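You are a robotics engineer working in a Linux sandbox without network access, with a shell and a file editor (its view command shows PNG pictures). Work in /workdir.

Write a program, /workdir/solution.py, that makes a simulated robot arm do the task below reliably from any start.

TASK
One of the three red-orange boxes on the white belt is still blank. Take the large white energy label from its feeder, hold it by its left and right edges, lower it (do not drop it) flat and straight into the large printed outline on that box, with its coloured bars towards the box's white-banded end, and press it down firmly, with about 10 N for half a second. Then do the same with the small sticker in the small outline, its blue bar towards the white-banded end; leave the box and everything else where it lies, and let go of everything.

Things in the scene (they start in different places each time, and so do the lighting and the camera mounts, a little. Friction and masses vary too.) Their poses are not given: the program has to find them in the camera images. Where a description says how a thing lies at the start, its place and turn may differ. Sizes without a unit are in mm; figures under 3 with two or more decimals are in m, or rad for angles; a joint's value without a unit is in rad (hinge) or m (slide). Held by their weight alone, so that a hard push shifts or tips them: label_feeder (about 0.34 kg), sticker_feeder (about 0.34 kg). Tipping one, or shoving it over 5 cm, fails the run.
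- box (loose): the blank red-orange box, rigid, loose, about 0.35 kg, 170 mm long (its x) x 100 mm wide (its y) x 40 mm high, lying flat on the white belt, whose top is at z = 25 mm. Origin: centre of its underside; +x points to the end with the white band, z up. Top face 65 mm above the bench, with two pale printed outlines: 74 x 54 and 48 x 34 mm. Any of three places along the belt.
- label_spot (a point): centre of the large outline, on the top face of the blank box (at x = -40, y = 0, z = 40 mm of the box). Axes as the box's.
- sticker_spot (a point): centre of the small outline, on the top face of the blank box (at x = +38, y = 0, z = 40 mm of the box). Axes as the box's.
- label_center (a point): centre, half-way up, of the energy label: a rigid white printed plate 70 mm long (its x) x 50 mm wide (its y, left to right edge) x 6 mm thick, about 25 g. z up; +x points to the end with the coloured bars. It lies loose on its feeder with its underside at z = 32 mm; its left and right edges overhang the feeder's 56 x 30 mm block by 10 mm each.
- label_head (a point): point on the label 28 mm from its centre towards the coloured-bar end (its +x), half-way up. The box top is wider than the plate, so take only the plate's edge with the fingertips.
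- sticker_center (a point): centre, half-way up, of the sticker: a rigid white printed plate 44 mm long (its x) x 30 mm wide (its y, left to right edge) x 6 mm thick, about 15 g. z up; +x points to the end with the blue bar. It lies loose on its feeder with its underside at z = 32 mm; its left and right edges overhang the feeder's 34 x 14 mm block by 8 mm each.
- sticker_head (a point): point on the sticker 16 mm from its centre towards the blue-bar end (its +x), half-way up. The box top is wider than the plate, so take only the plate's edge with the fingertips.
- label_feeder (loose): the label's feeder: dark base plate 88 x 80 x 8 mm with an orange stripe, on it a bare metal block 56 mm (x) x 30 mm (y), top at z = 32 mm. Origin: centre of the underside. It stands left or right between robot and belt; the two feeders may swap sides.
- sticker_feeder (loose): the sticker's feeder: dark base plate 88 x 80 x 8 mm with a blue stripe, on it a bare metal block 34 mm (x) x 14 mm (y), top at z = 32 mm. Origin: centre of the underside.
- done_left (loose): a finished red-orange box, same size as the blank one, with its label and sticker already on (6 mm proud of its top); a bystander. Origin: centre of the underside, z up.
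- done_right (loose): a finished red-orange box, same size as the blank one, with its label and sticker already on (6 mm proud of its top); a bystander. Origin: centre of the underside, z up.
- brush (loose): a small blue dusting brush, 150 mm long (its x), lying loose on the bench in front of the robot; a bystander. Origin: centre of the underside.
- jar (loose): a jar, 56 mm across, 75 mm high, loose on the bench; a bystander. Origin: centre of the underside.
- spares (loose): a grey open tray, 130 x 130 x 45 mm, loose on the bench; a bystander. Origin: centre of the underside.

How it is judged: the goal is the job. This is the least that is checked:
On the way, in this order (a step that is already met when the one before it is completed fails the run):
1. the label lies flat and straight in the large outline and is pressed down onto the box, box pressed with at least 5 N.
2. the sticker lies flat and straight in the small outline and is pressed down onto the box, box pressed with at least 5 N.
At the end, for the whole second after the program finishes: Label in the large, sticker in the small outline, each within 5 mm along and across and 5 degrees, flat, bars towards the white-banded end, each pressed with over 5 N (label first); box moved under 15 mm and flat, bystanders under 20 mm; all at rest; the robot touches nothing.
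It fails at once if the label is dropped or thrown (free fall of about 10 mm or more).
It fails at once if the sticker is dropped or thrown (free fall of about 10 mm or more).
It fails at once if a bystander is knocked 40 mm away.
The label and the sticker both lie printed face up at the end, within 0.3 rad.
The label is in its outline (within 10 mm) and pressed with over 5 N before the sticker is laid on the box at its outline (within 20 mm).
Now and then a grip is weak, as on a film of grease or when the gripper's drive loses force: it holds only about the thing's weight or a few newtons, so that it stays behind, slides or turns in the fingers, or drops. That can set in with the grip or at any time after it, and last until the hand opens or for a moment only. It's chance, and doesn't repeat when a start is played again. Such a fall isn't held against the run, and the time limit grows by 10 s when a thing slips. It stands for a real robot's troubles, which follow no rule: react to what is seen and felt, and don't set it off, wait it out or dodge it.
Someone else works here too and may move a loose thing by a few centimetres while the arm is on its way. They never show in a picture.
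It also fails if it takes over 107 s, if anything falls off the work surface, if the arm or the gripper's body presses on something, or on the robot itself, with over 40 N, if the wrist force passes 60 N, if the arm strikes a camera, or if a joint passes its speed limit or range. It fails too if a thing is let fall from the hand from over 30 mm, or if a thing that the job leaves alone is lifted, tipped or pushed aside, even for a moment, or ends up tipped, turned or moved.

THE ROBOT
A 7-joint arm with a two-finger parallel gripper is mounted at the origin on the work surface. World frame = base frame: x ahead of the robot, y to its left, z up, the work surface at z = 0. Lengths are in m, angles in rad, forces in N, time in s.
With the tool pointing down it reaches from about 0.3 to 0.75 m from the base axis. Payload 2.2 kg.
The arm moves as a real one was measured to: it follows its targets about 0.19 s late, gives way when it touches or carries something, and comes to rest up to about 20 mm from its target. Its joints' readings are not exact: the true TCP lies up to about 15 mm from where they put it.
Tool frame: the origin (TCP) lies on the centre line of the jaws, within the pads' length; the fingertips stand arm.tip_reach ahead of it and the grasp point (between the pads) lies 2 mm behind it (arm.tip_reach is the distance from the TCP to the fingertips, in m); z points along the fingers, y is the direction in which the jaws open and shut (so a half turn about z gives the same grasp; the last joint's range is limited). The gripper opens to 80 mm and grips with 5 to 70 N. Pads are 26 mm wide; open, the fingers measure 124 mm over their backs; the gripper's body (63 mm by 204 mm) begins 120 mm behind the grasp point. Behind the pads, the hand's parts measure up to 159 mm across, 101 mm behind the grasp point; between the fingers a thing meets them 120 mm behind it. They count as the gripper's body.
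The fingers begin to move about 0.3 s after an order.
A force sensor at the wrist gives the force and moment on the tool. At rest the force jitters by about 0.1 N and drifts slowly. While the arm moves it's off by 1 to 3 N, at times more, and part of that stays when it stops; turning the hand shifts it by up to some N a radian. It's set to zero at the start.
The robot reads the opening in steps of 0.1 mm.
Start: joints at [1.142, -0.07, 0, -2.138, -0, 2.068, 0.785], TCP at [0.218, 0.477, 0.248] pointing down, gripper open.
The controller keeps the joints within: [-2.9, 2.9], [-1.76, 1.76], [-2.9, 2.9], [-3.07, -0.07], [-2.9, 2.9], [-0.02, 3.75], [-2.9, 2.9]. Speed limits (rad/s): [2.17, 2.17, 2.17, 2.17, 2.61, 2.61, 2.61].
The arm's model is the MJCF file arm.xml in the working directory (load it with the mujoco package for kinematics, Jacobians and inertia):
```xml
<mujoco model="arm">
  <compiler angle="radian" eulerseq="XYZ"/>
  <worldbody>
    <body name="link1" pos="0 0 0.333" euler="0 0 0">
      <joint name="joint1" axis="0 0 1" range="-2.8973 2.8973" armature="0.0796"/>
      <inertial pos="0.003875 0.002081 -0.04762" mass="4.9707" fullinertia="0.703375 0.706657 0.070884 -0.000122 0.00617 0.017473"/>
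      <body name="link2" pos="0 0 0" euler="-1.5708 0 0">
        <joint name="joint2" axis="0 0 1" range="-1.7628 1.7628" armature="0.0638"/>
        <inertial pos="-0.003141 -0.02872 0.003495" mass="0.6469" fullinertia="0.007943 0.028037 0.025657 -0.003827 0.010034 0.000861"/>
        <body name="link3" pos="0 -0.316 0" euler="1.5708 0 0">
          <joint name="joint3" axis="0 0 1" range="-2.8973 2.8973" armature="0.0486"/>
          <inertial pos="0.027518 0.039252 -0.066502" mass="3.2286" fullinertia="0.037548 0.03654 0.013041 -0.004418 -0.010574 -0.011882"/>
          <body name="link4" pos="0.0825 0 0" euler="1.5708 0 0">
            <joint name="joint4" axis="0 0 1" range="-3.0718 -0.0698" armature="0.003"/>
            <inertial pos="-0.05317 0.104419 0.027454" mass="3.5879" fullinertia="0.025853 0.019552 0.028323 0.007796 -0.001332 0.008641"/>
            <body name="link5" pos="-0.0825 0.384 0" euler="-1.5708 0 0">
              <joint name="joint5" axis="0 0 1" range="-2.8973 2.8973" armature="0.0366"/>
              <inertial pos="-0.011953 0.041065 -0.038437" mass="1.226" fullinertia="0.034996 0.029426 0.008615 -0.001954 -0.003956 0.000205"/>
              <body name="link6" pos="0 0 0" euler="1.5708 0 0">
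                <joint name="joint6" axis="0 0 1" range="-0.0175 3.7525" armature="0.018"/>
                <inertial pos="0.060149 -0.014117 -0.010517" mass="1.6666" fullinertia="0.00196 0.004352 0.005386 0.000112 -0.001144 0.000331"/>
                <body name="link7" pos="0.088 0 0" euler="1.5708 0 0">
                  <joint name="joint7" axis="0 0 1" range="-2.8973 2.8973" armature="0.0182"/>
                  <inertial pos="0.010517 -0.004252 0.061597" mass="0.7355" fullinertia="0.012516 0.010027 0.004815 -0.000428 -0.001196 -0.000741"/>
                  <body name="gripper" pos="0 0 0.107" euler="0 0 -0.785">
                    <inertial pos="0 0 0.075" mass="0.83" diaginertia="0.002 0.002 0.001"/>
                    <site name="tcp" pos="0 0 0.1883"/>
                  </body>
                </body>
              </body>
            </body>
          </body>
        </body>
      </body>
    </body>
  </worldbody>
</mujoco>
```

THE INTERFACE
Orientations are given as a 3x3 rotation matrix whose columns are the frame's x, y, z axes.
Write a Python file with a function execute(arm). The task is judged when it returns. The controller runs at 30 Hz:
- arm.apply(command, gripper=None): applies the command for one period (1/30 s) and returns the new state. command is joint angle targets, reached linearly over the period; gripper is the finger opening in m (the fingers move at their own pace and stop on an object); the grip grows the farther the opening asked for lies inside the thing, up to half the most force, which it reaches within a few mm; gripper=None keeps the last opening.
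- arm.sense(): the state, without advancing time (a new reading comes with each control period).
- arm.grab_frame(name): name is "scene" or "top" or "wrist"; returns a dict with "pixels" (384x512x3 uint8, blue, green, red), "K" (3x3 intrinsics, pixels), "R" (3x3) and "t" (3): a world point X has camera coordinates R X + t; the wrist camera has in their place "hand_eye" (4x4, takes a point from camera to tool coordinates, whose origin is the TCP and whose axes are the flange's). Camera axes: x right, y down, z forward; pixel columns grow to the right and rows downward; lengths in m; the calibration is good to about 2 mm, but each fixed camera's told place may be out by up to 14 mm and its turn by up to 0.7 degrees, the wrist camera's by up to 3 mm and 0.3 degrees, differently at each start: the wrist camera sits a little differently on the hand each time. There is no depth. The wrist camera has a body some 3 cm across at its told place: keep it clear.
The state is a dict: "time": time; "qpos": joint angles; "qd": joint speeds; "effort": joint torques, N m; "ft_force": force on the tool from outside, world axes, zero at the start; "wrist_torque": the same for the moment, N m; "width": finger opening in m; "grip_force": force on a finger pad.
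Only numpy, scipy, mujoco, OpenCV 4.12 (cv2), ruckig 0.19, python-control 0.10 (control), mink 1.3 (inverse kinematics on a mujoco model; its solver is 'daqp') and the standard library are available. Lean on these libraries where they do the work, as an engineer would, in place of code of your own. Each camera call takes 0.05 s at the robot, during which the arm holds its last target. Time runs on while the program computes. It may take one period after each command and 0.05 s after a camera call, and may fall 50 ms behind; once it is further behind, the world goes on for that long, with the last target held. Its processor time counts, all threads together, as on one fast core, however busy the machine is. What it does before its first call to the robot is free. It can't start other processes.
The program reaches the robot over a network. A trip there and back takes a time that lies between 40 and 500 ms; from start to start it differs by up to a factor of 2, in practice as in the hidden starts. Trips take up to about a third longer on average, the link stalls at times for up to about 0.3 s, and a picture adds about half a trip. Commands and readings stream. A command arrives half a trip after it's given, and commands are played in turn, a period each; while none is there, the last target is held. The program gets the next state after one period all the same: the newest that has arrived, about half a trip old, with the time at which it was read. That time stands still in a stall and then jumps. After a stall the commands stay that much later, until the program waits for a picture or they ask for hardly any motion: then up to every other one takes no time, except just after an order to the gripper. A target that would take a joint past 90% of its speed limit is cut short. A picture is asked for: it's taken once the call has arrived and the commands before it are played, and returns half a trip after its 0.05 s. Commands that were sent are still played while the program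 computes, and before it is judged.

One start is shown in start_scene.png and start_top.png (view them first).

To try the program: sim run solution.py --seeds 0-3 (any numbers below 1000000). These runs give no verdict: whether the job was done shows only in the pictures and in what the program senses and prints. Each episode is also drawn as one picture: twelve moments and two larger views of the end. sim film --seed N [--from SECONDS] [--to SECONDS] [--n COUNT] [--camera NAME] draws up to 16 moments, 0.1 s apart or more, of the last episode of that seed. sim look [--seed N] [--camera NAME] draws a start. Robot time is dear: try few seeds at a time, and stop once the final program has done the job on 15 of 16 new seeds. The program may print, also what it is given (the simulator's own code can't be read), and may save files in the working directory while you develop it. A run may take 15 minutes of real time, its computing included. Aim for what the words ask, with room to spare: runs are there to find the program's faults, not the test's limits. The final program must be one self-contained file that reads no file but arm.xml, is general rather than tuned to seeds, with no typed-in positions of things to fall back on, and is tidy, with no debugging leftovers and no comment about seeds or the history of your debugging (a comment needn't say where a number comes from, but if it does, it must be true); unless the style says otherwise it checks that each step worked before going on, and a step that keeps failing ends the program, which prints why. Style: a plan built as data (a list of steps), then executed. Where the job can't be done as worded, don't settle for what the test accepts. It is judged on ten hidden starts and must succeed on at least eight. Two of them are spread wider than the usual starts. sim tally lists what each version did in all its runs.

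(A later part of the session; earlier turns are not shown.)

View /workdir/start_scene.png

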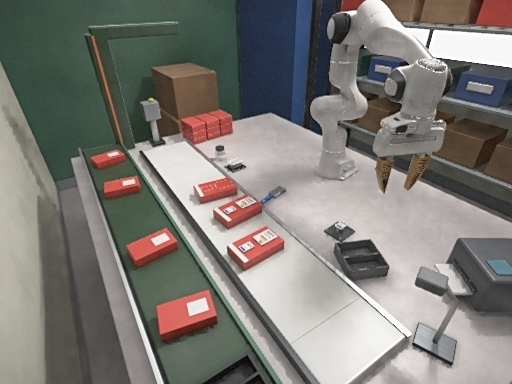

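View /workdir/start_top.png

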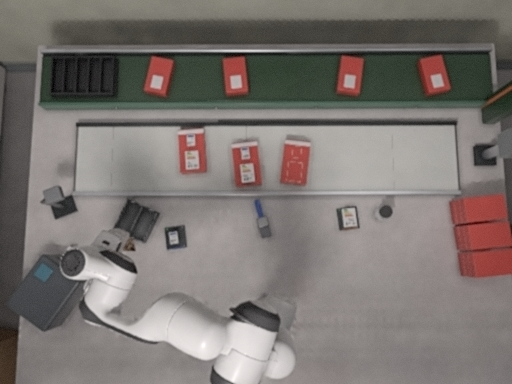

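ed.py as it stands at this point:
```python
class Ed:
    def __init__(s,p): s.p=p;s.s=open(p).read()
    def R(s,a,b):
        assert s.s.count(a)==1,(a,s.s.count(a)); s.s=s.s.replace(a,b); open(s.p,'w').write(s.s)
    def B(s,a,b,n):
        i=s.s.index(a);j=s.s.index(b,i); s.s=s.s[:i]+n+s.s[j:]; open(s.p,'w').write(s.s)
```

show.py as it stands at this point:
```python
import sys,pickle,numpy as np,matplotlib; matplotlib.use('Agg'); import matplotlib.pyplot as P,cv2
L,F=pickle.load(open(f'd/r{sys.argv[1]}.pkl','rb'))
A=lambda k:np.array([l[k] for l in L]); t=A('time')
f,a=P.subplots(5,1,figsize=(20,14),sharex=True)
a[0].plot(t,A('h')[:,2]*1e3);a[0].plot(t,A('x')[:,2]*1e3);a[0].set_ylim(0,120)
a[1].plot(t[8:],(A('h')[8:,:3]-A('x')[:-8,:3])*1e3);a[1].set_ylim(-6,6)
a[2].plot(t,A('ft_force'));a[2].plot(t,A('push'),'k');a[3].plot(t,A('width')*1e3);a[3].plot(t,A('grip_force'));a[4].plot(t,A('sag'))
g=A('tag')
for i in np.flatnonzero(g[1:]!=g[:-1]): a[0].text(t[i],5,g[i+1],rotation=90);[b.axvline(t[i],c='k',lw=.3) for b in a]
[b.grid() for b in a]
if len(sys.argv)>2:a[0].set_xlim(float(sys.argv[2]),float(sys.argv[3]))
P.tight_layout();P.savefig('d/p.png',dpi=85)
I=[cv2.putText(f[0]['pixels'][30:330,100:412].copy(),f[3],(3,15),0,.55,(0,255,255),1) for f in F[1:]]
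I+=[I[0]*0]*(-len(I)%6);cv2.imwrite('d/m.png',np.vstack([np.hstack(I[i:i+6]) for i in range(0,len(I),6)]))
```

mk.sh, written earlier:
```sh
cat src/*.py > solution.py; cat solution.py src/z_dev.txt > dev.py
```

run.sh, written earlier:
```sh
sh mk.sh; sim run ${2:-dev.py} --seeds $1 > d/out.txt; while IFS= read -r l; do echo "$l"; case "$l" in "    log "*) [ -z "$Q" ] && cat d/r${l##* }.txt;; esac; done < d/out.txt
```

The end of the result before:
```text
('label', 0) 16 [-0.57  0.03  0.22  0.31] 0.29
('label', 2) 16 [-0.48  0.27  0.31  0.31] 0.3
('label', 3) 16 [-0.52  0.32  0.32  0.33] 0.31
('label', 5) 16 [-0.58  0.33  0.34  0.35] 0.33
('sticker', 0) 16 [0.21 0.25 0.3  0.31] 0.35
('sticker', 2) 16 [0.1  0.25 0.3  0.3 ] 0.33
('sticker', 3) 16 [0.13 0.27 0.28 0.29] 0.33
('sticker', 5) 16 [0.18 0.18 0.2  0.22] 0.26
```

```bash
cd /workdir; python - <<'E'
from ed import Ed
e=Ed('src/c_vision.py')
e.R("def paleness",'''def stripes(pixels):
    return log_grey(pixels) - blur(log_grey(pixels), 2)


def paleness''')
e.R("label_barcode(0), log_grey","label_barcode(0), stripes");e.R("sticker_barcode(0), log_grey","sticker_barcode(0), stripes")
e=Ed('src/d_steps.py')
e.R('''    if abs(height - top[2, 3]) > 8 * MM:
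        raise StepFailed("touched something else", find)
    job.felt_height = height
    line_up(job, plate)
''','''    job.felt_height = height
    line_up(job, plate)
    if abs(height - job.lying[2, 3]) > (12 if job.tucked else 5.5) * MM:
        raise StepFailed("touched something else", find)
''')
e=Ed('src/inj.txt');e.R("at+8","at+4");e.R("o+.006","o+.005")
E
Q=1 sh run.sh 12 dev_drop.py; grep -q Traceback d/out.txt || Q=1 sh run.sh 14-17 dev_drop.py
```

```text
seed 12: ran (70.71 s, 10.1 s of it while the program computed)
  peaks (forces smoothed over 0.04 s; joint_speed as a share of its limit): {'wrist_N': 9.3, 'joint_speed': 0.45}
  printed:
    label: lies 0.8 mm, 0.5 deg off its outline's centre
    label: pressed with 9.6 N
    INJECT drop sticker [ 390.4 -448.1  105.4  -11.1   -0.1   -0. ]
    carry sticker failed: it fell on the way
    find sticker failed: it is not to be seen face up
    find sticker failed: it is not to be seen face up
    find sticker failed: it is not to be seen face up
    Giving up: find sticker failed 3 times.
    log 94668
seed 12 drawn, picture: /workdir/pics/film_27_12.png
1 run
seed 14: ran (77.41 s, 2.61 s of it while the program computed)
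  peaks (forces smoothed over 0.04 s; joint_speed as a share of its limit): {'wrist_N': 9.69, 'joint_speed': 0.72}
  printed:
    label: lies 0.2 mm, 0.1 deg off its outline's centre
    label: pressed with 9.9 N
    INJECT drop sticker [383.6 283.4 105.6   5.5  -0.    0. ]
    carry sticker failed: it fell on the way
    sticker: lies 0.3 mm, 0.4 deg off its outline's centre
    sticker: pressed with 9.6 N
    Done: label and sticker are on the box.
    log 41952
seed 15: ran (72.77 s, 3.78 s of it while the program computed)
  peaks (forces smoothed over 0.04 s; joint_speed as a share of its limit): {'wrist_N': 9.72, 'joint_speed': 0.68}
  printed:
    label: lies 0.1 mm, 0.0 deg off its outline's centre
    label: pressed with 9.6 N
    INJECT drop sticker [520.4  78.7 121.   -2.4   0.1  -0.4]
    carry sticker failed: it slipped out of the fingers
    sticker: lies 1.1 mm, 0.5 deg off its outline's centre
    sticker: pressed with 9.9 N
    Done: label and sticker are on the box.
    log 71556
seed 16: ran (65.28 s, 10.13 s of it while the program computed)
  peaks (forces smoothed over 0.04 s; joint_speed as a share of its limit): {'wrist_N': 9.27, 'joint_speed': 0.42}
  printed:
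    label: lies 0.9 mm, 0.2 deg off its outline's centre
    label: pressed with 9.7 N
    INJECT drop sticker [ 405.4 -276.2  105.6    9.    -0.1   -0.1]
    carry sticker failed: it fell on the way
    find sticker failed: it is not to be seen face up
    find sticker failed: it is not to be seen face up
    find sticker failed: it is not to be seen face up
    Giving up: find sticker failed 3 times.
    log 47231
seed 17: ran (71.88 s, 9.87 s of it while the program computed)
  peaks (forces smoothed over 0.04 s; joint_speed as a share of its limit): {'wrist_N': 9.59, 'joint_speed': 0.65}
  printed:
    label: lies 0.8 mm, 0.1 deg off its outline's centre
    label: pressed with 9.3 N
    INJECT drop sticker [342.4 306.8  65.7   0.1   0.1  -0. ]
    carry sticker failed: it fell on the way
    find sticker failed: it is not to be seen face up
    find sticker failed: it is not to be seen face up
    find sticker failed: it is not to be seen face up
    Giving up: find sticker failed 3 times.
    log 18827
seed 14 drawn, picture: /workdir/pics/film_31_14.png
seed 15 drawn, picture: /workdir/pics/film_31_15.png
seed 16 drawn, picture: /workdir/pics/film_31_16.png
seed 17 drawn, picture: /workdir/pics/film_31_17.png
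4 run
```

```bash
cd /workdir; python -c "
import pickle,cv2,numpy as np
R=[]
for k in ('94668','47231','18827'):
    L,F=pickle.load(open(f'd/r{k}.pkl','rb'));G=[f for f in F if f[3]=='find sticker'];R.append(np.hstack([G[i][0]['pixels'][:280] for i in (1,2)]))
cv2.imwrite('d/m.png',cv2.resize(np.vstack(R),None,fx=1.7,fy=1.7))"
```

View /workdir/d/m.png

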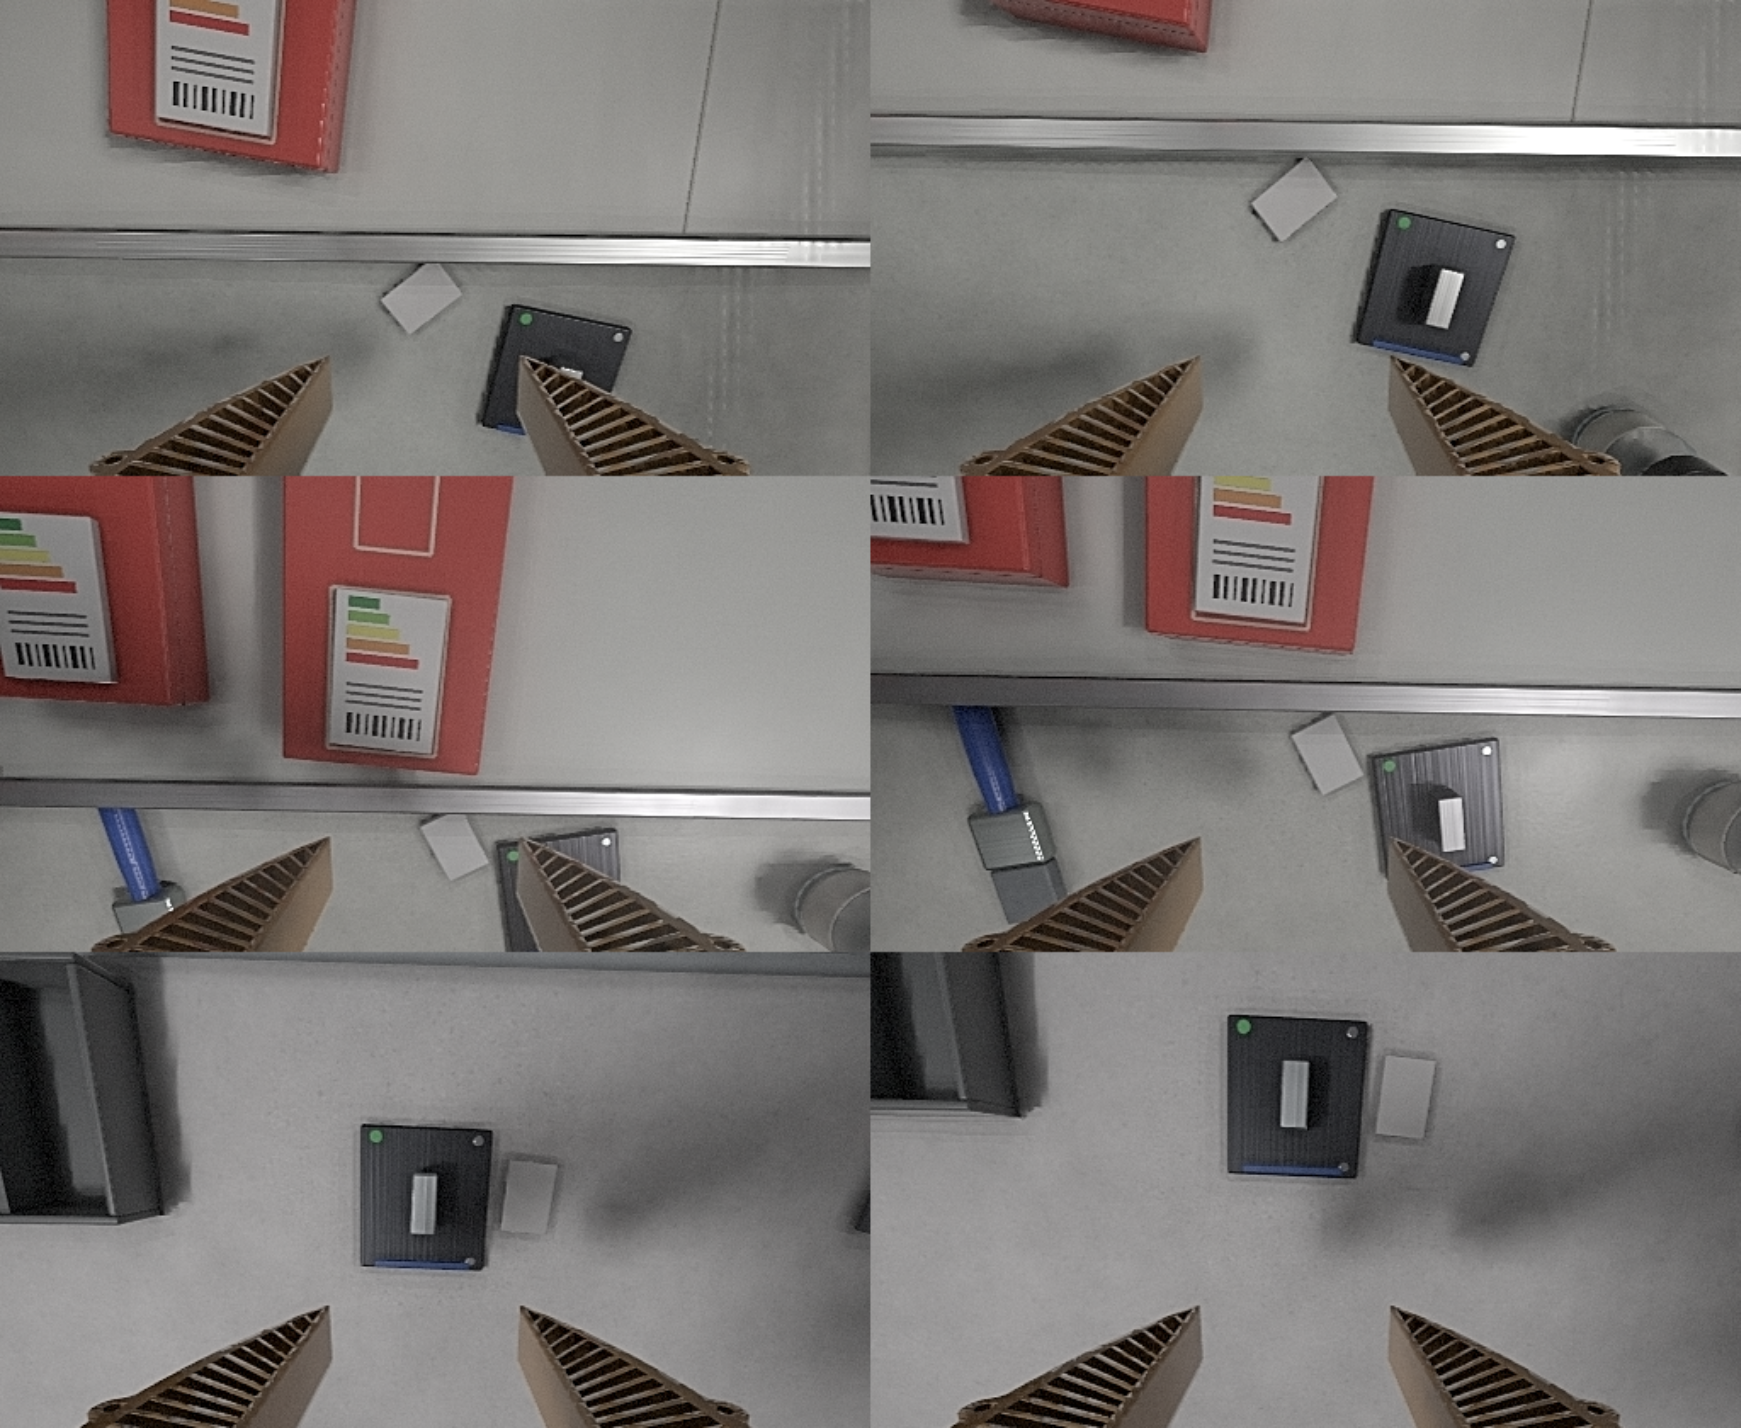

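```bash
cd /workdir; sed -i 's/at+4/at+8/; s/o+.005/o+.006/' src/inj.txt; cat > src/inj2.txt <<'E'

def _once(f,act):
    seen=set()
    def g(job,p):
        if p not in seen: seen.add(p);act(job,p);print('INJECT shift before',f.__name__)
        return f(job,p)
    g.__name__=f.__name__;return g
line_up=_once(line_up,lambda j,p:setattr(j,'lying',j.lying@(pose(.02,.03,0,.2) if p is LABEL else pose(-.02,-.008,0,-.15))))
aim=_once(aim,lambda j,p:setattr(j,'box',j.box@(pose(.03,.02,0,.1) if p is LABEL else pose(-.03,.02))))
E
echo 'cat dev.py src/inj2.txt > dev_shift.py' >> mk.sh; Q=1 sh run.sh 12 dev_drop.py; grep -A8 find d/r94668.txt | tail -12; Q=1 sh run.sh 18 dev_shift.py; awk 'length>100' solution.py; cat src/d_steps.py
```

```text
seed 12: ran (82.24 s, 4.83 s of it while the program computed)
  peaks (forces smoothed over 0.04 s; joint_speed as a share of its limit): {'wrist_N': 9.78, 'joint_speed': 0.34}
  printed:
    label: lies 0.3 mm, 0.4 deg off its outline's centre
    label: pressed with 9.5 N
    INJECT drop sticker [ 391.1 -448.1  106.1  -11.3   -0.1   -0.1]
    carry sticker failed: it fell on the way
    find sticker failed: it is not to be seen face up
    sticker: lies 0.8 mm, 0.1 deg off its outline's centre
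    sticker: pressed with 9.7 N
    Done: label and sticker are on the box.
    log 94668
seed 12 drawn, picture: /workdir/pics/film_32_12.png
1 run
 44.9 lift      [ 390.7 -447.7   47.2  -11.3   -0.1   -0.1] F-0.5 w27.4 g18
 48.2 carry     [ 559.7 -273.4  125.2    0.     0.1    0. ] F0.0 w27.0 g0 held [-0.1 -0.5  6.7  0.2 -0.   0. ] box [ 609.5 -274.4   73.6   -9.9    0.5   -1. ]
 50.0 find      [ 466.2 -320.4  114.7   -0.1    0.1    0.1] F-0.1 w79.9 g0 lying None P0.20 P0.08 P0.01 P0.08 P0.15 P0.14 P0.19 P0.22 P0.08 P0.09 P0.03 P0.14 P0.41 P0.43 P0.53 P0.36
 52.8 find      [ 406.1 -320.4  115.3   -0.2    0.     0. ] F-0.1 w79.9 g0 lying [ 457.  -389.5   17.1   -6.5    0.     0. ] P0.19 P0.08 P0.18 P-0.00 P0.19 P0.21 P0.23 P0.18 P0.16 P0.06 P0.21 P0.14 P0.94 P0.50 P0.78 P0.39
 55.4 line_up   [ 448.1 -388.6   28.    -6.3    0.     0. ] F-0.1 w50.0 g0 lying [ 457.  -389.5   17.1   -6.5    0.     0. ]
 60.7 line_up   [ 448.2 -388.6   21.9   -6.7   -0.    -0. ] F-0.3 w48.4 g0 lying [ 457.  -389.5   17.1   -6.5    0.     0. ]
 60.7 gauge     [ 448.2 -388.6   21.9   -6.7   -0.    -0. ] F-0.3 w48.4 g0 felt 0.01158078596434682
 63.2 grasp     [ 447.8 -388.3    8.2   -6.7    0.     0. ] F0.1 w27.4 g17
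 65.3 lift      [ 425.9 -386.1   14.    -6.4   -0.    -0. ] F-0.2 w27.4 g17
 68.3 carry     [ 558.5 -274.2  125.2    0.1   -0.    -0. ] F-0.2 w27.4 g17 held [ 9.6  0.4  5.6 -0.2  0.   0. ] box [ 610.2 -274.9   73.   -10.    -0.    -1.3] P0.92 B0.98 B0.03 B0.48 B0.01
 72.6 aim       [ 636.5 -278.2   83.1   -9.7   -0.1   -1.1] F-0.1 w27.4 g17 held [ 9.8  0.3  6.4 -0.2  0.   0. ] box [ 609.4 -272.8   73.    -9.8   -0.    -1.3] P0.91 B0.98 P0.92 B0.98
 74.8 lower     [ 636.4 -278.    74.6   -9.8   -0.1   -1.3] F1.9 w27.4 g17 held [ 9.9  0.3  6.5 -0.2  0.  -0. ] box [ 609.3 -272.9   73.    -9.8   -0.    -1.3] P0.91 B0.98
seed 18: ran (69.77 s, 3.5 s of it while the program computed)
  peaks (forces smoothed over 0.04 s; joint_speed as a share of its limit): {'wrist_N': 9.57, 'joint_speed': 0.68}
  printed:
    INJECT shift before line_up
    INJECT shift before aim
    aim label failed: the box has moved
    label: lies 0.5 mm, 0.0 deg off its outline's centre
    label: pressed with 9.6 N
    INJECT shift before line_up
    INJECT shift before aim
    aim sticker failed: the box has moved
    sticker: lies 0.9 mm, 0.3 deg off its outline's centre
    sticker: pressed with 9.8 N
    Done: label and sticker are on the box.
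    log 82868
seed 18 drawn, picture: /workdir/pics/film_33_18.png
1 run

# ------------------------------------------------------------------------------------- steps

TRAVEL_Z = 0.105            # fingertip height that clears the boxes and the jar
HOVER = 0.010
OVERTRAVEL = 0.014          # how far past a surface's expected height to feel for it
BITE = 0.0033               # how far the fingertips reach down a plate's edge
SQUEEZE = 0.0030            # squeezed harder, the soft fingertips ride up over the edge
CLEARANCE = 0.020           # opening beyond a plate's width, going round it
PRESS_FORCE, PRESS_TIME = 10.0, 0.55
LANDING_CREEP = 0.001       # the arm gives way outwards by about this as it lands
FIRM_GRIP = 5.0
GOOD_FIT = 0.75


class Job:
    """The robot and what is known of the scene."""

    def __init__(self, arm):
        self.robot = Robot(arm)
        self.box = None
        self.finished_boxes = []
        self.places = {}        # plate: where to look for it, likeliest first
        self.lying = None       # the current plate in the world ...
        self.held = None        # ... and in the hand
        self.tucked = False     # it lies with its head hidden by the belt's side rail
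        self.felt_height = None
        self.pressed_with = 0.0

    def spot(self, plate):
        """Where the plate's top face belongs."""
        return self.box @ pose(plate.spot, 0, THICKNESS)

    def on_finished_box(self, plate, frame):
        return frame[2, 3] > BOX_TOP_Z - 0.015 and any(
            mismatch(box, frame)[0] < abs(plate.spot) + 0.035
            and mismatch(box, frame)[0] < mismatch(self.box, frame)[0]
            for box in self.finished_boxes)


def grasp_pose(job):
    """The hand square to the lying plate, fingertips level with its top."""
    frame = job.lying @ pose(x=-0.009 if job.tucked else 0.0)
    if job.felt_height is not None:
        frame[2, 3] = job.felt_height
    if abs(Robot.wrist_angle(frame)) > Robot.WRIST_RANGE - 0.05:
        return frame @ pose(yaw=np.pi)
    return frame


def placing_pose(job, plate, height):
    """The hand that holds the plate `height` above its outline."""
    spot = job.spot(plate)
    outward = spot[:2, 3] / np.linalg.norm(spot[:2, 3])
    return pose(*-LANDING_CREEP * outward, height) @ spot @ inverse(job.held)


def measure(view, pattern, guess):
    """Score and pose of the pattern near `guess`, whose slope is kept unless clearly wrong."""
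    score, frame = view.fit(pattern, guess, LEVEL)
    if score > 0.3:
        sloped_score, sloped = view.fit(pattern, frame, ANY_WAY)
        if sloped_score > score + 0.01 and tilt(inverse(frame) @ sloped) > np.radians(5):
            return sloped_score, sloped
    return score, frame


def detect(view, pattern, centre, extent, accept=lambda frame: True):
    """The best acceptable fit round `centre`, facing either way; None if there is no good one."""
    fits = [measure(view, pattern, guess) for yaw in (0, np.pi)
            for _, guess in view.search(pattern, centre @ pose(yaw=yaw), (extent, extent), count=2)]
    good = [(score, frame) for score, frame in fits if score > GOOD_FIT and accept(frame)]
    return max(good, key=lambda fit: fit[0])[1] if good else None


def track(view, pattern, guess):
    """The pose of a thing that should be at or near `guess`, or None."""
    score, frame = measure(view, pattern, guess)
    return frame if score > GOOD_FIT + 0.1 else detect(view, pattern, guess, 0.025)


def locate(job, plate, view, place):
    """The loose plate's pose near `place` (or None), and whether only its barcode shows."""
    for height, extent in ((PLATE_ON_FEEDER_Z, 0.07), (0.02, 0.13), (BOX_TOP_Z + 0.01, 0.11)):
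        frame = detect(view, plate.face, pose(*place[:2, 3], height), extent,
                       accept=lambda frame: not job.on_finished_box(plate, frame))
        if frame is not None:
            return frame, False
    code = detect(view, plate.barcode, pose(*place[:2, 3], THICKNESS), 0.13,
                  accept=lambda frame: -0.005 < frame[2, 3] < 0.022 and frame[0, 0] > 0.3)
    return (None, False) if code is None else (code @ pose(x=-plate.barcode_x), True)


def gripping(job, plate):
    state = job.robot.state
    return state["grip_force"] > 0.3 or state["width"] > plate.width - SQUEEZE + 0.5 * MM


def check_hold(job, plate):
    """If the plate has left the fingers, go back to looking for it below the hand."""
    if not gripping(job, plate):
        job.places[plate] = [pose(*job.robot.hand()[:2, 3], PLATE_ON_FEEDER_Z)]
        raise StepFailed("it slipped out of the fingers", find)


def look_while_holding(job, plate):
    """Take a picture, measure the plate in the hand and mask it out."""
    view = job.robot.look()
    check_hold(job, plate)
    frame = track(view, plate.face, view.hand @ pose(*coordinates(job.held)[:4]))
    if frame is not None:
        job.held = inverse(view.hand) @ frame
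    view.hide(view.hand @ job.held, plate.corners())
    return view.without_fingers()


def follow_box(job, plate, view):
    """Update the box's place from a close view. Returns False if it is not where it was."""
    score, box = view.fit(plate.box_top, job.box, IN_PLANE, blurs=(5, 2.5, 0.8))
    if score > GOOD_FIT:
        job.box = box
    return score > GOOD_FIT


def survey(job, _):
    """Find the boxes and the feeders roughly, in the arm's reach, with the top camera."""
    view = job.robot.look("top")
    boxes = view.search(BLANK_BOX, pose(0.62, 0, BOX_TOP_Z), (0.16, 0.55), count=3)
    if boxes[0][0] < 0.6:
        raise StepFailed("no blank box on the belt")
    job.box, *job.finished_boxes = (frame for _, frame in boxes)
    bench = pose(0.34, 0, PLATE_ON_FEEDER_Z / 2)
    for plate in (LABEL, STICKER):
        matches = [match for parallax in (-6, 0, 6) for match in view.search(
            plate.on_feeder(parallax), bench, (0.18, 0.55), count=3)]
        job.places[plate] = [pose(*frame[:2, 3], PLATE_ON_FEEDER_Z)
                             for _, frame in separate(matches, 0.08)[:3]]


def find(job, plate):
    """Find the plate with the wrist camera, on its feeder or wherever it has fallen."""
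    robot = job.robot
    job.felt_height = None
    robot.rise(TRAVEL_Z)
    robot.opening = OPEN
    for place in job.places[plate]:
        robot.move(pose(place[0, 3] - 0.05, place[1, 3], TRAVEL_Z + 0.01))
        robot.settle(tolerance=10 * MM)
        robot.fingers(OPEN)
        job.lying, job.tucked = locate(job, plate, robot.look().without_fingers(), place)
        if job.lying is not None:
            job.places[plate] = [job.lying]
            return
    first = job.places[plate][0]
    job.places[plate] = [pose(x, y) @ first for x, y in ((-0.06, 0), (0.02, 0.09), (0.02, -0.09))]
    raise StepFailed("it is not to be seen face up")


def line_up(job, plate):
    """Hover squarely over the plate, until a picture from there agrees (if it can be seen)."""
    robot = job.robot
    robot.opening = plate.width + CLEARANCE
    for _ in range(3):
        robot.move(grasp_pose(job) @ pose(z=HOVER))
        robot.settle(tolerance=2 * MM)
        robot.fingers(plate.width + CLEARANCE)
        if job.tucked:
            return
        view = robot.look().without_fingers()
        expected, job.lying = job.lying, track(view, plate.face, job.lying)
        if job.lying is None:
            raise StepFailed("it is no longer there", find)
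        distance, turn = mismatch(expected, job.lying)
        if distance < 3 * MM and turn < np.radians(3):
            return
    raise StepFailed("it does not keep still", find)


def gauge(job, plate):
    """Feel the plate's height: the camera's mount is too uncertain for a 6 mm edge."""
    if job.felt_height is not None:
        return
    robot, top = job.robot, grasp_pose(job)
    robot.fingers(CLOSED)
    if not robot.descend(top @ pose(z=-OVERTRAVEL)):
        raise StepFailed("felt nothing where it should be", find)
    height = robot.hand()[2, 3]
    robot.rise(height + HOVER)
    job.felt_height = height
    line_up(job, plate)
    if abs(height - job.lying[2, 3]) > (12 if job.tucked else 5.5) * MM:
        raise StepFailed("touched something else", find)


def grasp(job, plate):
    """Take the plate by its edges, leaving its underside proud of the fingertips."""
    robot = job.robot
    if robot.descend(grasp_pose(job) @ pose(z=-BITE), speed=0.015):
        raise StepFailed("the fingers met something beside it", find)
    robot.settle(tolerance=(2 * MM, 2 * MM, 0.5 * MM))
    job.held = inverse(robot.hand()) @ job.lying
    robot.fingers(plate.width - SQUEEZE)
    robot.wait(0.3)
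    if robot.state["width"] > plate.width + 2 * MM or robot.state["grip_force"] < FIRM_GRIP:
        robot.fingers(plate.width + CLEARANCE)
        raise StepFailed("no firm grip on its edges", line_up)


def lift(job, plate):
    """Lift the plate just clear; if the grip has gone weak, put it back and grasp anew."""
    robot = job.robot
    if job.tucked:
        out = pose(*-0.022 * job.lying[:2, 0])
        robot.move(out @ pose(*robot.target), speed=0.03)
        job.lying, job.tucked = out @ job.lying, False
    start = pose(*robot.target)
    robot.rise(start[2, 3] + 0.006, speed=0.03)
    robot.settle(tolerance=3 * MM)
    if robot.state["grip_force"] < FIRM_GRIP:
        if gripping(job, plate):
            robot.descend(start)
        robot.fingers(plate.width + CLEARANCE)
        robot.rise(start[2, 3] + HOVER)
        raise StepFailed("the grip did not hold", line_up)


def carry(job, plate):
    """Bring the plate to where the camera sees the box, and measure the box."""
    robot = job.robot
    lost_at = []

    def note_loss():
        if not gripping(job, plate):
            lost_at.append(pose(*robot.hand()[:2, 3], PLATE_ON_FEEDER_Z))

    robot.rise(TRAVEL_Z)
    for back, height in ((0.05, 0.125), (0.07, 0.18)):
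        robot.move(pose(job.box[0, 3] - back, job.box[1, 3], height), speed=0.3, until=note_loss)
        robot.settle(tolerance=10 * MM)
        if lost_at and not gripping(job, plate):
            job.places[plate] = lost_at[:1]
            raise StepFailed("it fell on the way", find)
        view = look_while_holding(job, plate)
        box = detect(view, plate.box_top, pose(*job.box[:3, 3]), 0.07)
        if box is not None:
            _, job.box = view.fit(plate.box_top, box, ANY_WAY)
            return
    raise StepFailed("the box is not to be seen")


def aim(job, plate):
    """Hover the plate over its outline, until a picture from there agrees."""
    robot = job.robot
    robot.rise(job.spot(plate)[2, 3] + HOVER)
    for _ in range(4):
        robot.move(placing_pose(job, plate, HOVER), speed=0.15)
        robot.settle()
        view = look_while_holding(job, plate)
        if not follow_box(job, plate, view):
            raise StepFailed("the box has moved", carry)
        distance, turn = mismatch(placing_pose(job, plate, HOVER), view.hand)
        if distance < 2.5 * MM and turn < np.radians(2):
            return
    raise StepFailed("it does not come to rest over the outline", carry)


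def lower(job, plate):
    """Lower the plate until it rests on the box, and check that it is in the outline."""
    robot = job.robot
    landed = robot.descend(placing_pose(job, plate, -OVERTRAVEL))
    view = look_while_holding(job, plate)
    if not landed or not follow_box(job, plate, view):
        raise StepFailed("the box is not where it was", carry)
    distance, turn = view.miss(job.spot(plate), view.hand @ job.held)
    if distance > 2.5 * MM or turn > np.radians(2.5):
        raise StepFailed(f"it landed {distance / MM:.1f} mm, {np.degrees(turn):.1f} deg off", aim)


def press(job, plate):
    """Press through the grip. If that falls short, press_on_top makes up for it."""
    job.pressed_with = job.robot.press(PRESS_FORCE, PRESS_TIME)


def release(job, plate):
    """Let go. If the hand's load stays on the box, the fingertips took the press, not the plate."""
    robot = job.robot
    load, height = robot.load(), robot.hand()[2, 3]
    # Only a crack at first: a fingertip resting on the box would drag it along.
    robot.fingers(plate.width + 5 * MM)
    robot.wait(0.15)
    if robot.state["width"] < plate.width + 1 * MM:
        raise StepFailed("the fingers do not open")
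    relieved = robot.load() < min(1.2, load - 1.2)
    if not relieved and robot.hand()[2, 3] > height - 0.8 * MM:
        job.pressed_with = 0.0
    robot.rise(job.spot(plate)[2, 3] + HOVER)
    robot.fingers(plate.width + CLEARANCE)


def inspect(job, plate):
    """Check that the released plate lies in its outline; if not, it is picked up again."""
    robot = job.robot
    robot.settle(tolerance=5 * MM)
    view = robot.look().without_fingers()
    job.places[plate], job.felt_height = [job.spot(plate)], None
    job.lying = track(view, plate.face, job.spot(plate))
    if job.lying is None:
        raise StepFailed("it is not in its outline", find)
    view.hide(job.lying, plate.corners())
    follow_box(job, plate, view)
    distance, turn = view.miss(job.spot(plate), job.lying)
    finding = f"lies {distance / MM:.1f} mm, {np.degrees(turn):.1f} deg off its outline's centre"
    if distance > 3.5 * MM or turn > np.radians(3.5):
        raise StepFailed(f"it {finding}", line_up)
    print(f"{plate.name}: {finding}")


def press_on_top(job, plate):
    """If the grip could not carry the press, press the plate with the closed fingertips."""
    if not job.pressed_with:
        print(f"{plate.name}: the grip did not carry the press; pressing on top")
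        robot, top = job.robot, grasp_pose(job)
        robot.move(top @ pose(z=HOVER))
        robot.fingers(CLOSED)
        if robot.descend(top @ pose(z=-OVERTRAVEL)):
            job.pressed_with = robot.press(PRESS_FORCE, PRESS_TIME)
        robot.rise(top[2, 3] + HOVER)
        robot.fingers(plate.width + CLEARANCE)
        inspect(job, plate)
    if not job.pressed_with:
        raise StepFailed("the pressing force was not reached")
    print(f"{plate.name}: pressed with {job.pressed_with:.1f} N")


def withdraw(job, _):
    robot = job.robot
    robot.rise(TRAVEL_Z + 0.04)
    robot.settle(tolerance=10 * MM)
    if robot.hand()[2, 3] < TRAVEL_Z:
        raise StepFailed("the hand is not clear of the box")


# -------------------------------------------------------------------------------------- plan

MAX_FAILURES = 3


@dataclass(frozen=True)
class Step:
    action: Callable
    plate: Plate = None

    def __str__(self):
        return self.action.__name__ + (f" {self.plate.name}" if self.plate else "")


def build_plan():
    actions = (find, line_up, gauge, grasp, lift, carry, aim, lower, press, release, inspect,
               press_on_top)
    return [Step(survey),
            *(Step(action, plate) for plate in (LABEL, STICKER) for action in actions),
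            Step(withdraw)]


def run_plan(plan, job):
    """Run the steps in order, going back where a failed one says. Returns True when done."""
    failures = Counter()
    index = 0
    while index < len(plan):
        step = plan[index]
        try:
            step.action(job, step.plate)
            index += 1
        except StepFailed as failure:
            failures[step] += 1
            print(f"{step} failed: {failure}")
            if failures[step] == MAX_FAILURES:
                print(f"Giving up: {step} failed {MAX_FAILURES} times.")
                return False
            index = plan.index(Step(failure.resume or step.action, step.plate))
    return True


def execute(arm):
    job = Job(arm)
    if run_plan(build_plan(), job):
        print("Done: label and sticker are on the box.")
    else:
        job.robot.rise(TRAVEL_Z)
```

```bash
cd /workdir; python - <<'E'
from ed import Ed
e=Ed('src/b_robot.py')
e.B("    @staticmethod\n    def wrist_angle","    def settle",'''    def move(self, goal, speed=0.4, until=None):
        """Move to `goal`, arcing round the base. Returns True if `until()` ended the move early.

        The hand turns as near to the goal's yaw as the last joint allows.
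        """
        start, end = cylindrical(self.target), cylindrical(coordinates(goal))
        neutral = end[1] + np.pi / 4
        end[3] = neutral + np.clip(wrap(end[3] - neutral), -self.WRIST_RANGE, self.WRIST_RANGE)
        per_metre = np.array([1, 2 / (start[0] + end[0]), 1])
        request, trajectory = InputParameter(6), Trajectory(6)
        request.current_position, request.target_position = start, end
        request.max_velocity = [*speed * per_metre, 0.9, 0.4, 0.4]
        request.max_acceleration = [*0.7 * per_metre, 2.5, 1.5, 1.5]
        request.max_jerk = [*2.5 * per_metre, 10.0, 10.0, 10.0]
        request.synchronization = Synchronization.Phase
        Ruckig(6).calculate(request, trajectory)
        for time in np.arange(DT, trajectory.duration + DT, DT):
            radius, bearing, *rest = trajectory.at_time(min(time, trajectory.duration))[0]
            self.target = np.array([radius * np.cos(bearing), radius * np.sin(bearing), *rest])
            self.tick()
            if until and until():
                return True
        return False

''')
e.R("WRIST_RANGE = 2.75","WRIST_RANGE = 2.8");e.R("1.12 * force","1.15 * force");e.R("> 0.15 * force","> 0.12 * force")
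Ed('src/a_head.py').R("def inverse",'''def cylindrical(values):
    """Pose coordinates with radius and bearing in place of x and y."""
    x, y, *rest = values
    return [np.hypot(x, y), np.arctan2(y, x), *rest]


def inverse''')
e=Ed('src/d_steps.py')
e.R('''    if abs(Robot.wrist_angle(frame)) > Robot.WRIST_RANGE - 0.05:
        return frame @ pose(yaw=np.pi)
''','')
e.R("def grasp_pose",'''def viewpoint(place, back, height):
    """The hand `back` short of `place`, where the camera sees it past the fingers."""
    position = place[:2, 3] - (back, 0)
    radius = np.linalg.norm(position)
    return pose(*position * np.clip(radius, *REACH) / radius, height)


def grasp_pose''')
e.R("TRAVEL_Z = 0.105 ","REACH = 0.31, 0.74\nTRAVEL_Z = 0.105 ")
e.R("pose(place[0, 3] - 0.05, place[1, 3], TRAVEL_Z + 0.01)","viewpoint(place, 0.05, TRAVEL_Z + 0.01)")
e.R("pose(job.box[0, 3] - back, job.box[1, 3], height)","viewpoint(job.box, back, height)")
e.R("MAX_FAILURES = 3","MAX_FAILURES = 4")
E
cat > src/inj2.txt <<'E'

_gp=grasp_pose
def grasp_pose(job): return _gp(job)@pose(yaw=.3)
E
sh run.sh 19 dev_shift.py
```

```text
seed 19: stopped at 107.01 s: out of time (107.01 s, 3.84 s of it while the program computed)
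  peaks (forces smoothed over 0.04 s; joint_speed as a share of its limit): {'wrist_N': 10.22, 'joint_speed': 0.43}
  printed:
    label: lies 0.8 mm, 0.1 deg off its outline's centre
    label: pressed with 10.6 N
    grasp sticker failed: no firm grip on its edges
    lift sticker failed: the grip did not hold
    grasp sticker failed: no firm grip on its edges
    line_up sticker failed: it is no longer there
    sticker: lies 0.8 mm, 1.1 deg off its outline's centre
    sticker: the grip did not carry the press; pressing on top
    log 76670
  0.3 survey    [218.  476.9 226.8  65.4  -0.4   0.2] F0.0 w80.5 g0
  5.0 find      [ 253.7 -334.4  114.8   -0.1    0.1    0. ] F-0.0 w79.9 g0 lying [ 290.1 -360.5   44.7  -43.9    0.     0. ] P0.94 P0.12 P0.07 P0.28
  7.1 line_up   [ 289.9 -360.3   54.8  -26.6    0.     0. ] F-0.1 w69.9 g0 lying [ 291.6 -358.    42.7  -43.8    0.     0. ] P0.97
 12.7 line_up   [ 291.5 -358.    52.7  -26.8   -0.    -0. ] F-0.1 w69.9 g0 lying [ 292.  -358.9   42.7  -43.9    0.     0. ] P0.97
 12.7 gauge     [ 291.5 -358.    52.7  -26.8   -0.    -0. ] F-0.1 w69.9 g0 felt 0.04251028623805611
 16.2 grasp     [ 292.2 -358.8   38.8  -26.8   -0.    -0. ] F-0.2 w48.5 g33
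 17.0 lift      [ 292.6 -359.4   46.1  -26.8   -0.    -0. ] F-0.3 w48.5 g33
 20.9 carry     [557.7 -16.5 125.4   0.2   0.   -0. ] F-0.3 w48.5 g33 held [ -1.2   1.8   4.1 -10.9   0.    0. ] box [603.7 -36.8  72.1   7.4   0.6  -1.6] P0.92 B0.98 B-0.01 B0.53 B0.05
 22.9 aim       [564.9 -42.6  82.8  18.3   0.6  -1.4] F-0.1 w48.5 g33 held [ -1.2   1.9   4.  -10.9   0.    0. ] box [603.  -37.4  72.1   7.5   0.6  -1.6] P0.93 B0.98
 25.4 lower     [565.1 -43.3  72.7  18.4   0.6  -1.7] F4.3 w48.6 g32 held [ -0.8   1.7   5.4 -10.9   0.    0. ] box [602.8 -37.6  72.1   7.6   0.6  -1.6] P0.96 B0.99
 27.3 press     [565.  -43.3  72.7  18.4   0.6  -1.7] F6.0 w48.6 g32
 29.3 release   [565.5 -43.1  88.1  18.4   0.6  -1.7] F0.2 w67.6 g0
 30.0 inspect   [565.4 -43.1  88.   18.4   0.6  -1.7] F0.1 w69.9 g0 lying [564.1 -42.1  78.3   7.6   0.6  -1.6] P0.96 B0.99
 30.0 press_on_top [565.4 -43.1  88.   18.4   0.6  -1.7] F0.1 w69.9 g0
 33.7 find      [320.7 431.7 115.4   0.1   0.    0.1] F0.2 w79.9 g0 lying [368.6 427.3  46.5  21.4   0.    0. ] P0.94 P0.10 P0.14 P0.12
 36.6 line_up   [367.8 427.4  56.3  38.5   0.    0.1] F0.4 w50.0 g0 lying [367.4 426.7  44.   21.6   0.    0. ] P0.96
 42.0 line_up   [367.6 426.5  53.8  38.8   0.   -0. ] F-0.1 w50.0 g0 lying [367.9 427.3  43.9  21.6   0.    0. ] P0.96
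 42.0 gauge     [367.6 426.5  53.8  38.8   0.   -0. ] F-0.1 w50.0 g0 felt 0.04334840632410924
 46.6 grasp     [368.2 427.2  39.6  38.8   0.   -0. ] F0.2 w47.4 g0
 50.2 line_up   [366.6 428.2  54.2  55.8  -0.    0. ] F-0.0 w50.0 g0 lying [366.5 427.5  44.3  38.5   0.    0. ] P0.95 P0.96
 50.2 gauge     [366.6 428.2  54.2  55.8  -0.    0. ] F-0.0 w50.0 g0 felt 0.04334840632410924
 52.7 grasp     [366.1 427.7  39.6  55.8  -0.    0. ] F-0.0 w27.3 g13
 54.8 lift      [366.6 427.6  46.1  55.7   0.   -0. ] F-0.4 w50.0 g0
 57.4 line_up   [363.7 429.3  54.3  65.7  -0.   -0. ] F0.1 w50.0 g0 lying [362.9 429.9  43.8  48.5   0.    0. ] P0.95 P0.96
 57.4 gauge     [363.7 429.3  54.3  65.7  -0.   -0. ] F0.1 w50.0 g0 felt 0.04334840632410924
 62.1 grasp     [362.9 430.   40.2  65.8   0.   -0. ] F-0.2 w48.4 g0
 63.6 line_up   [362.4 429.3  53.9  65.8  -0.    0. ] F-0.0 w50.0 g0 lying None P0.08 P0.20 P0.19 P0.31 P0.14
 67.3 find      [316.7 427.5 115.   -0.2  -0.2   0.1] F0.1 w79.9 g0 lying [328.9 475.3  15.  -29.7   0.    0. ] P0.26 P0.15 P0.24 P0.11 P0.25 P0.06 P0.24 P0.13 P0.25 P0.23 P0.23 P0.12 P0.85 P0.45 P0.96 P0.52
 69.9 line_up   [319.4 478.7  26.1 -12.5  -0.2   0.1] F0.3 w50.0 g0 lying [328.9 475.3  15.  -29.7   0.    0. ]
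 75.2 line_up   [320.9 480.   21.4 -12.5  -0.    0. ] F-0.3 w48.6 g0 lying [328.9 475.3  15.  -29.7   0.    0. ]
 75.2 gauge     [320.9 480.   21.4 -12.5  -0.    0. ] F-0.3 w48.6 g0 felt 0.01069813670597991
 79.1 grasp     [321.3 480.3   5.8 -12.6   0.1  -0.1] F0.9 w27.3 g12
 80.8 lift      [300.6 490.3  13.5 -12.4  -0.2   0.1] F-0.2 w27.3 g12
 85.4 carry     [553.2 -37.5 125.4  -0.2  -0.   -0.1] F0.0 w27.3 g12 held [-16.4   4.3   5.7 164.1   0.    0. ] box [604.2 -37.5  71.2   7.5   0.1  -1.8] P0.56 P0.06 P0.09 P0.93 P0.06 B0.98 B0.04 B0.77 B0.49
 92.7 aim       [ 623.7  -35.7   81.9 -157.8    0.1   -1.7] F-0.2 w27.3 g12 held [-16.    4.2   6.  163.9   0.    0. ] box [604.1 -38.9  71.2   7.3   0.1  -1.8] P0.95 B0.98
 95.3 lower     [ 624.   -35.8   71.3 -157.8    0.1   -1.8] F3.6 w27.3 g13 held [-16.    4.4   6.2 163.7   0.    0. ] box [603.9 -38.8  71.2   7.3   0.1  -1.8] P0.95 B0.98
 97.2 press     [ 624.   -35.8   71.2 -157.8    0.1   -1.8] F6.0 w27.3 g13
 99.2 release   [ 624.6  -35.7   88.9 -157.8    0.1   -1.8] F0.1 w48.0 g0
100.0 inspect   [ 624.1  -35.7   88.5 -157.8    0.1   -1.8] F0.0 w50.0 g0 lying [640.9 -34.   78.4   6.3   0.1  -1.8] P0.96 B0.98
106.8 press_on_top [641.1 -34.3  78.2  23.5   0.1  -1.8] F-0.0 w3.0 g0
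seed 19 drawn, picture: /workdir/pics/film_34_19.png
1 run
```

```bash
cd /workdir; python show.py 76670 42 64; python -c "
import pickle,cv2,numpy as np
L,F=pickle.load(open('d/r76670.pkl','rb'));G=[f for f in F if f[3]=='find sticker'];cv2.imwrite('d/m.png',cv2.resize(G[1][0]['pixels'],None,fx=2,fy=2))
for l in L:
    if 42<l['time']<63 and l['width']<.04 and l['tag'][:2] in('gr','li') and l['grip_force']>0: print('%.2f w%.1f g%.1f fz%.1f z%.1f'%(l['time'],l['width']*1e3,l['grip_force'],l['load'],l['h'][2]*1e3),end=' | ')"
```

View /workdir/d/m.png

```text
45.51 w37.6 g0.0 fz0.2 z39.5 | 45.57 w31.8 g1.5 fz0.3 z39.5 | 45.59 w29.9 g2.6 fz0.2 z39.5 | 45.65 w28.1 g16.0 fz0.2 z39.5 | 45.67 w27.8 g18.4 fz0.2 z39.5 | 45.70 w27.6 g7.3 fz0.2 z39.5 | 45.74 w28.1 g4.4 fz0.2 z39.5 | 45.77 w28.9 g2.8 fz0.2 z39.5 | 45.81 w29.0 g2.4 fz0.2 z39.5 | 45.85 w29.0 g2.3 fz0.2 z39.5 | 45.88 w29.0 g2.3 fz0.2 z39.5 | 45.91 w29.0 g2.3 fz0.2 z39.5 | 45.92 w29.0 g2.3 fz0.2 z39.5 | 45.96 w29.0 g2.3 fz0.2 z39.5 | 46.01 w29.0 g2.3 fz0.2 z39.5 | 46.03 w29.0 g2.3 fz0.2 z39.5 | 46.08 w29.0 g2.3 fz0.2 z39.5 | 46.11 w29.0 g2.3 fz0.2 z39.5 | 46.14 w29.0 g2.3 fz0.2 z39.5 | 46.18 w29.0 g2.3 fz0.2 z39.5 | 46.21 w29.0 g2.3 fz0.2 z39.5 | 46.24 w29.0 g2.3 fz0.2 z39.5 | 46.28 w29.0 g2.3 fz0.2 z39.5 | 46.30 w29.0 g2.3 fz0.2 z39.5 | 46.33 w29.0 g2.3 fz0.2 z39.5 | 46.37 w29.0 g2.3 fz0.2 z39.5 | 46.42 w29.0 g2.3 fz0.2 z39.5 | 46.45 w30.2 g0.0 fz0.2 z39.5 | 52.31 w38.3 g0.0 fz0.0 z39.6 | 52.36 w33.4 g1.1 fz-0.0 z39.6 | 52.41 w29.5 g7.1 fz-0.0 z39.6 | 52.43 w28.6 g9.4 fz-0.0 z39.6 | 52.47 w27.9 g11.0 fz-0.0 z39.6 | 52.51 w27.6 g11.9 fz-0.1 z39.6 | 52.54 w27.4 g12.3 fz-0.1 z39.6 | 52.58 w27.4 g12.4 fz-0.1 z39.6 | 52.61 w27.3 g12.5 fz-0.1 z39.6 | 52.64 w27.3 g12.5 fz-0.1 z39.6 | 52.67 w27.3 g12.6 fz-0.1 z39.6 | 52.71 w27.3 g12.6 fz-0.0 z39.6 | 52.73 w27.3 g12.6 fz-0.0 z39.6 | 52.77 w27.3 g10.2 fz1.5 z39.6 | 52.81 w27.2 g3.4 fz3.3 z40.6 | 52.83 w27.2 g1.7 fz4.3 z41.4 | 52.87 w27.0 g0.7 fz3.3 z42.1 | 52.89 w27.0 g0.5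 fz1.9 z42.3 | 52.93 w27.0 g0.6 fz0.9 z42.3 | 52.97 w27.0 g0.5 fz0.8 z42.3 | 52.99 w27.0 g0.6 fz0.6 z42.3 | 53.04 w27.0 g0.6 fz0.8 z42.3 | 53.07 w27.0 g0.5 fz0.7 z42.3 | 53.10 w27.0 g0.5 fz0.6 z42.4 | 53.13 w27.0 g0.4 fz0.4 z42.7 | 53.17 w27.0 g0.1 fz0.3 z43.0 | 53.19 w27.0 g0.1 fz0.3 z43.2 | 53.23 w27.0 g0.0 fz0.2 z43.6 | 53.26 w27.0 g0.0 fz0.2 z43.8 | 53.31 w27.0 g0.0 fz0.2 z44.0 | 53.32 w27.0 g0.0 fz0.2 z44.0 | 53.34 w27.0 g0.0 fz0.1 z43.9 | 53.39 w27.0 g0.0 fz-0.0 z43.8 | 53.43 w27.0 g0.0 fz-0.1 z43.8 | 53.47 w27.0 g0.0 fz-0.0 z43.8 | 53.50 w27.0 g0.0 fz0.0 z43.8 | 53.53 w27.0 g0.0 fz0.1 z43.8 | 53.53 w27.0 g0.0 fz0.1 z43.8 | 53.53 w27.0 g0.0 fz0.1 z43.8 | 53.53 w27.0 g0.0 fz0.1 z43.8 | 53.63 w27.0 g0.0 fz0.0 z44.0 | 60.82 w37.6 g0.0 fz0.2 z39.9 | 60.88 w31.8 g3.0 fz0.2 z39.9 | 60.91 w29.5 g7.3 fz0.1 z39.9 | 60.94 w28.3 g7.5 fz0.9 z39.9 | 60.98 w27.6 g2.7 fz2.0 z40.5 | 61.02 w27.3 g1.1 fz2.6 z41.3 | 61.04 w27.2 g0.5 fz2.2 z41.9 | 61.07 w27.2 g0.3 fz1.3 z42.2 | 61.09 w27.0 g0.2 fz0.9 z42.4 | 61.14 w27.0 g0.2 fz0.7 z42.4 | 61.17 w27.0 g0.3 fz0.6 z42.3 | 61.21 w27.0 g0.3 fz0.6 z42.1 | 61.23 w27.0 g0.4 fz0.7 z42.0 | 61.25 w27.0 g0.4 fz0.6 z42.0 | 61.25 w27.0 g0.4 fz0.6 z42.0 | 61.25 w27.0 g0.4 fz0.6 z42.0 | 61.25 w27.0 g0.4 fz0.6 z42.0 | 61.25 w27.0 g0.4 fz0.6 z42.0 | 61.43 w27.0 g0.5 fz0.7 z41.7 | 61.47 w27.0 g0.5 fz0.9 z41.7 | 61.50 w27.0 g0.5 fz1.0 z41.7 | 61.54 w27.0 g0.5 fz1.0 z41.7 | 61.58 w27.0 g0.5 fz1.0 z41.7 | 61.62 w27.0 g0.5 fz1.0 z41.7 | 61.65 w27.0 g0.5 fz1.0 z41.7 | 61.67 w27.0 g0.5 fz1.0 z41.7 | 61.70 w27.0 g0.5 fz1.0 z41.7 | 61.73 w27.0 g0.5 fz1.0 z41.7 | 61.77 w27.0 g0.5 fz1.0 z41.7 | 61.81 w27.0 g0.5 fz1.0 z41.7 | 61.84 w27.0 g0.5 fz1.0 z41.7 | 61.86 w27.2 g0.5 fz1.0 z41.7 | 61.89 w28.6 g0.3 fz0.9 z41.7 | 61.95 w33.1 g0.1 fz0.6 z41.5 | 61.98 w36.3 g0.0 fz0.3 z41.4 | 62.01 w38.6 g0.0 fz0.1 z41.2 | 
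/workdir/show.py:12: UserWarning: Tight layout not applied. The left and right margins cannot be made large enough to accommodate all Axes decorations.
  P.tight_layout();P.savefig('d/p.png',dpi=85)
```

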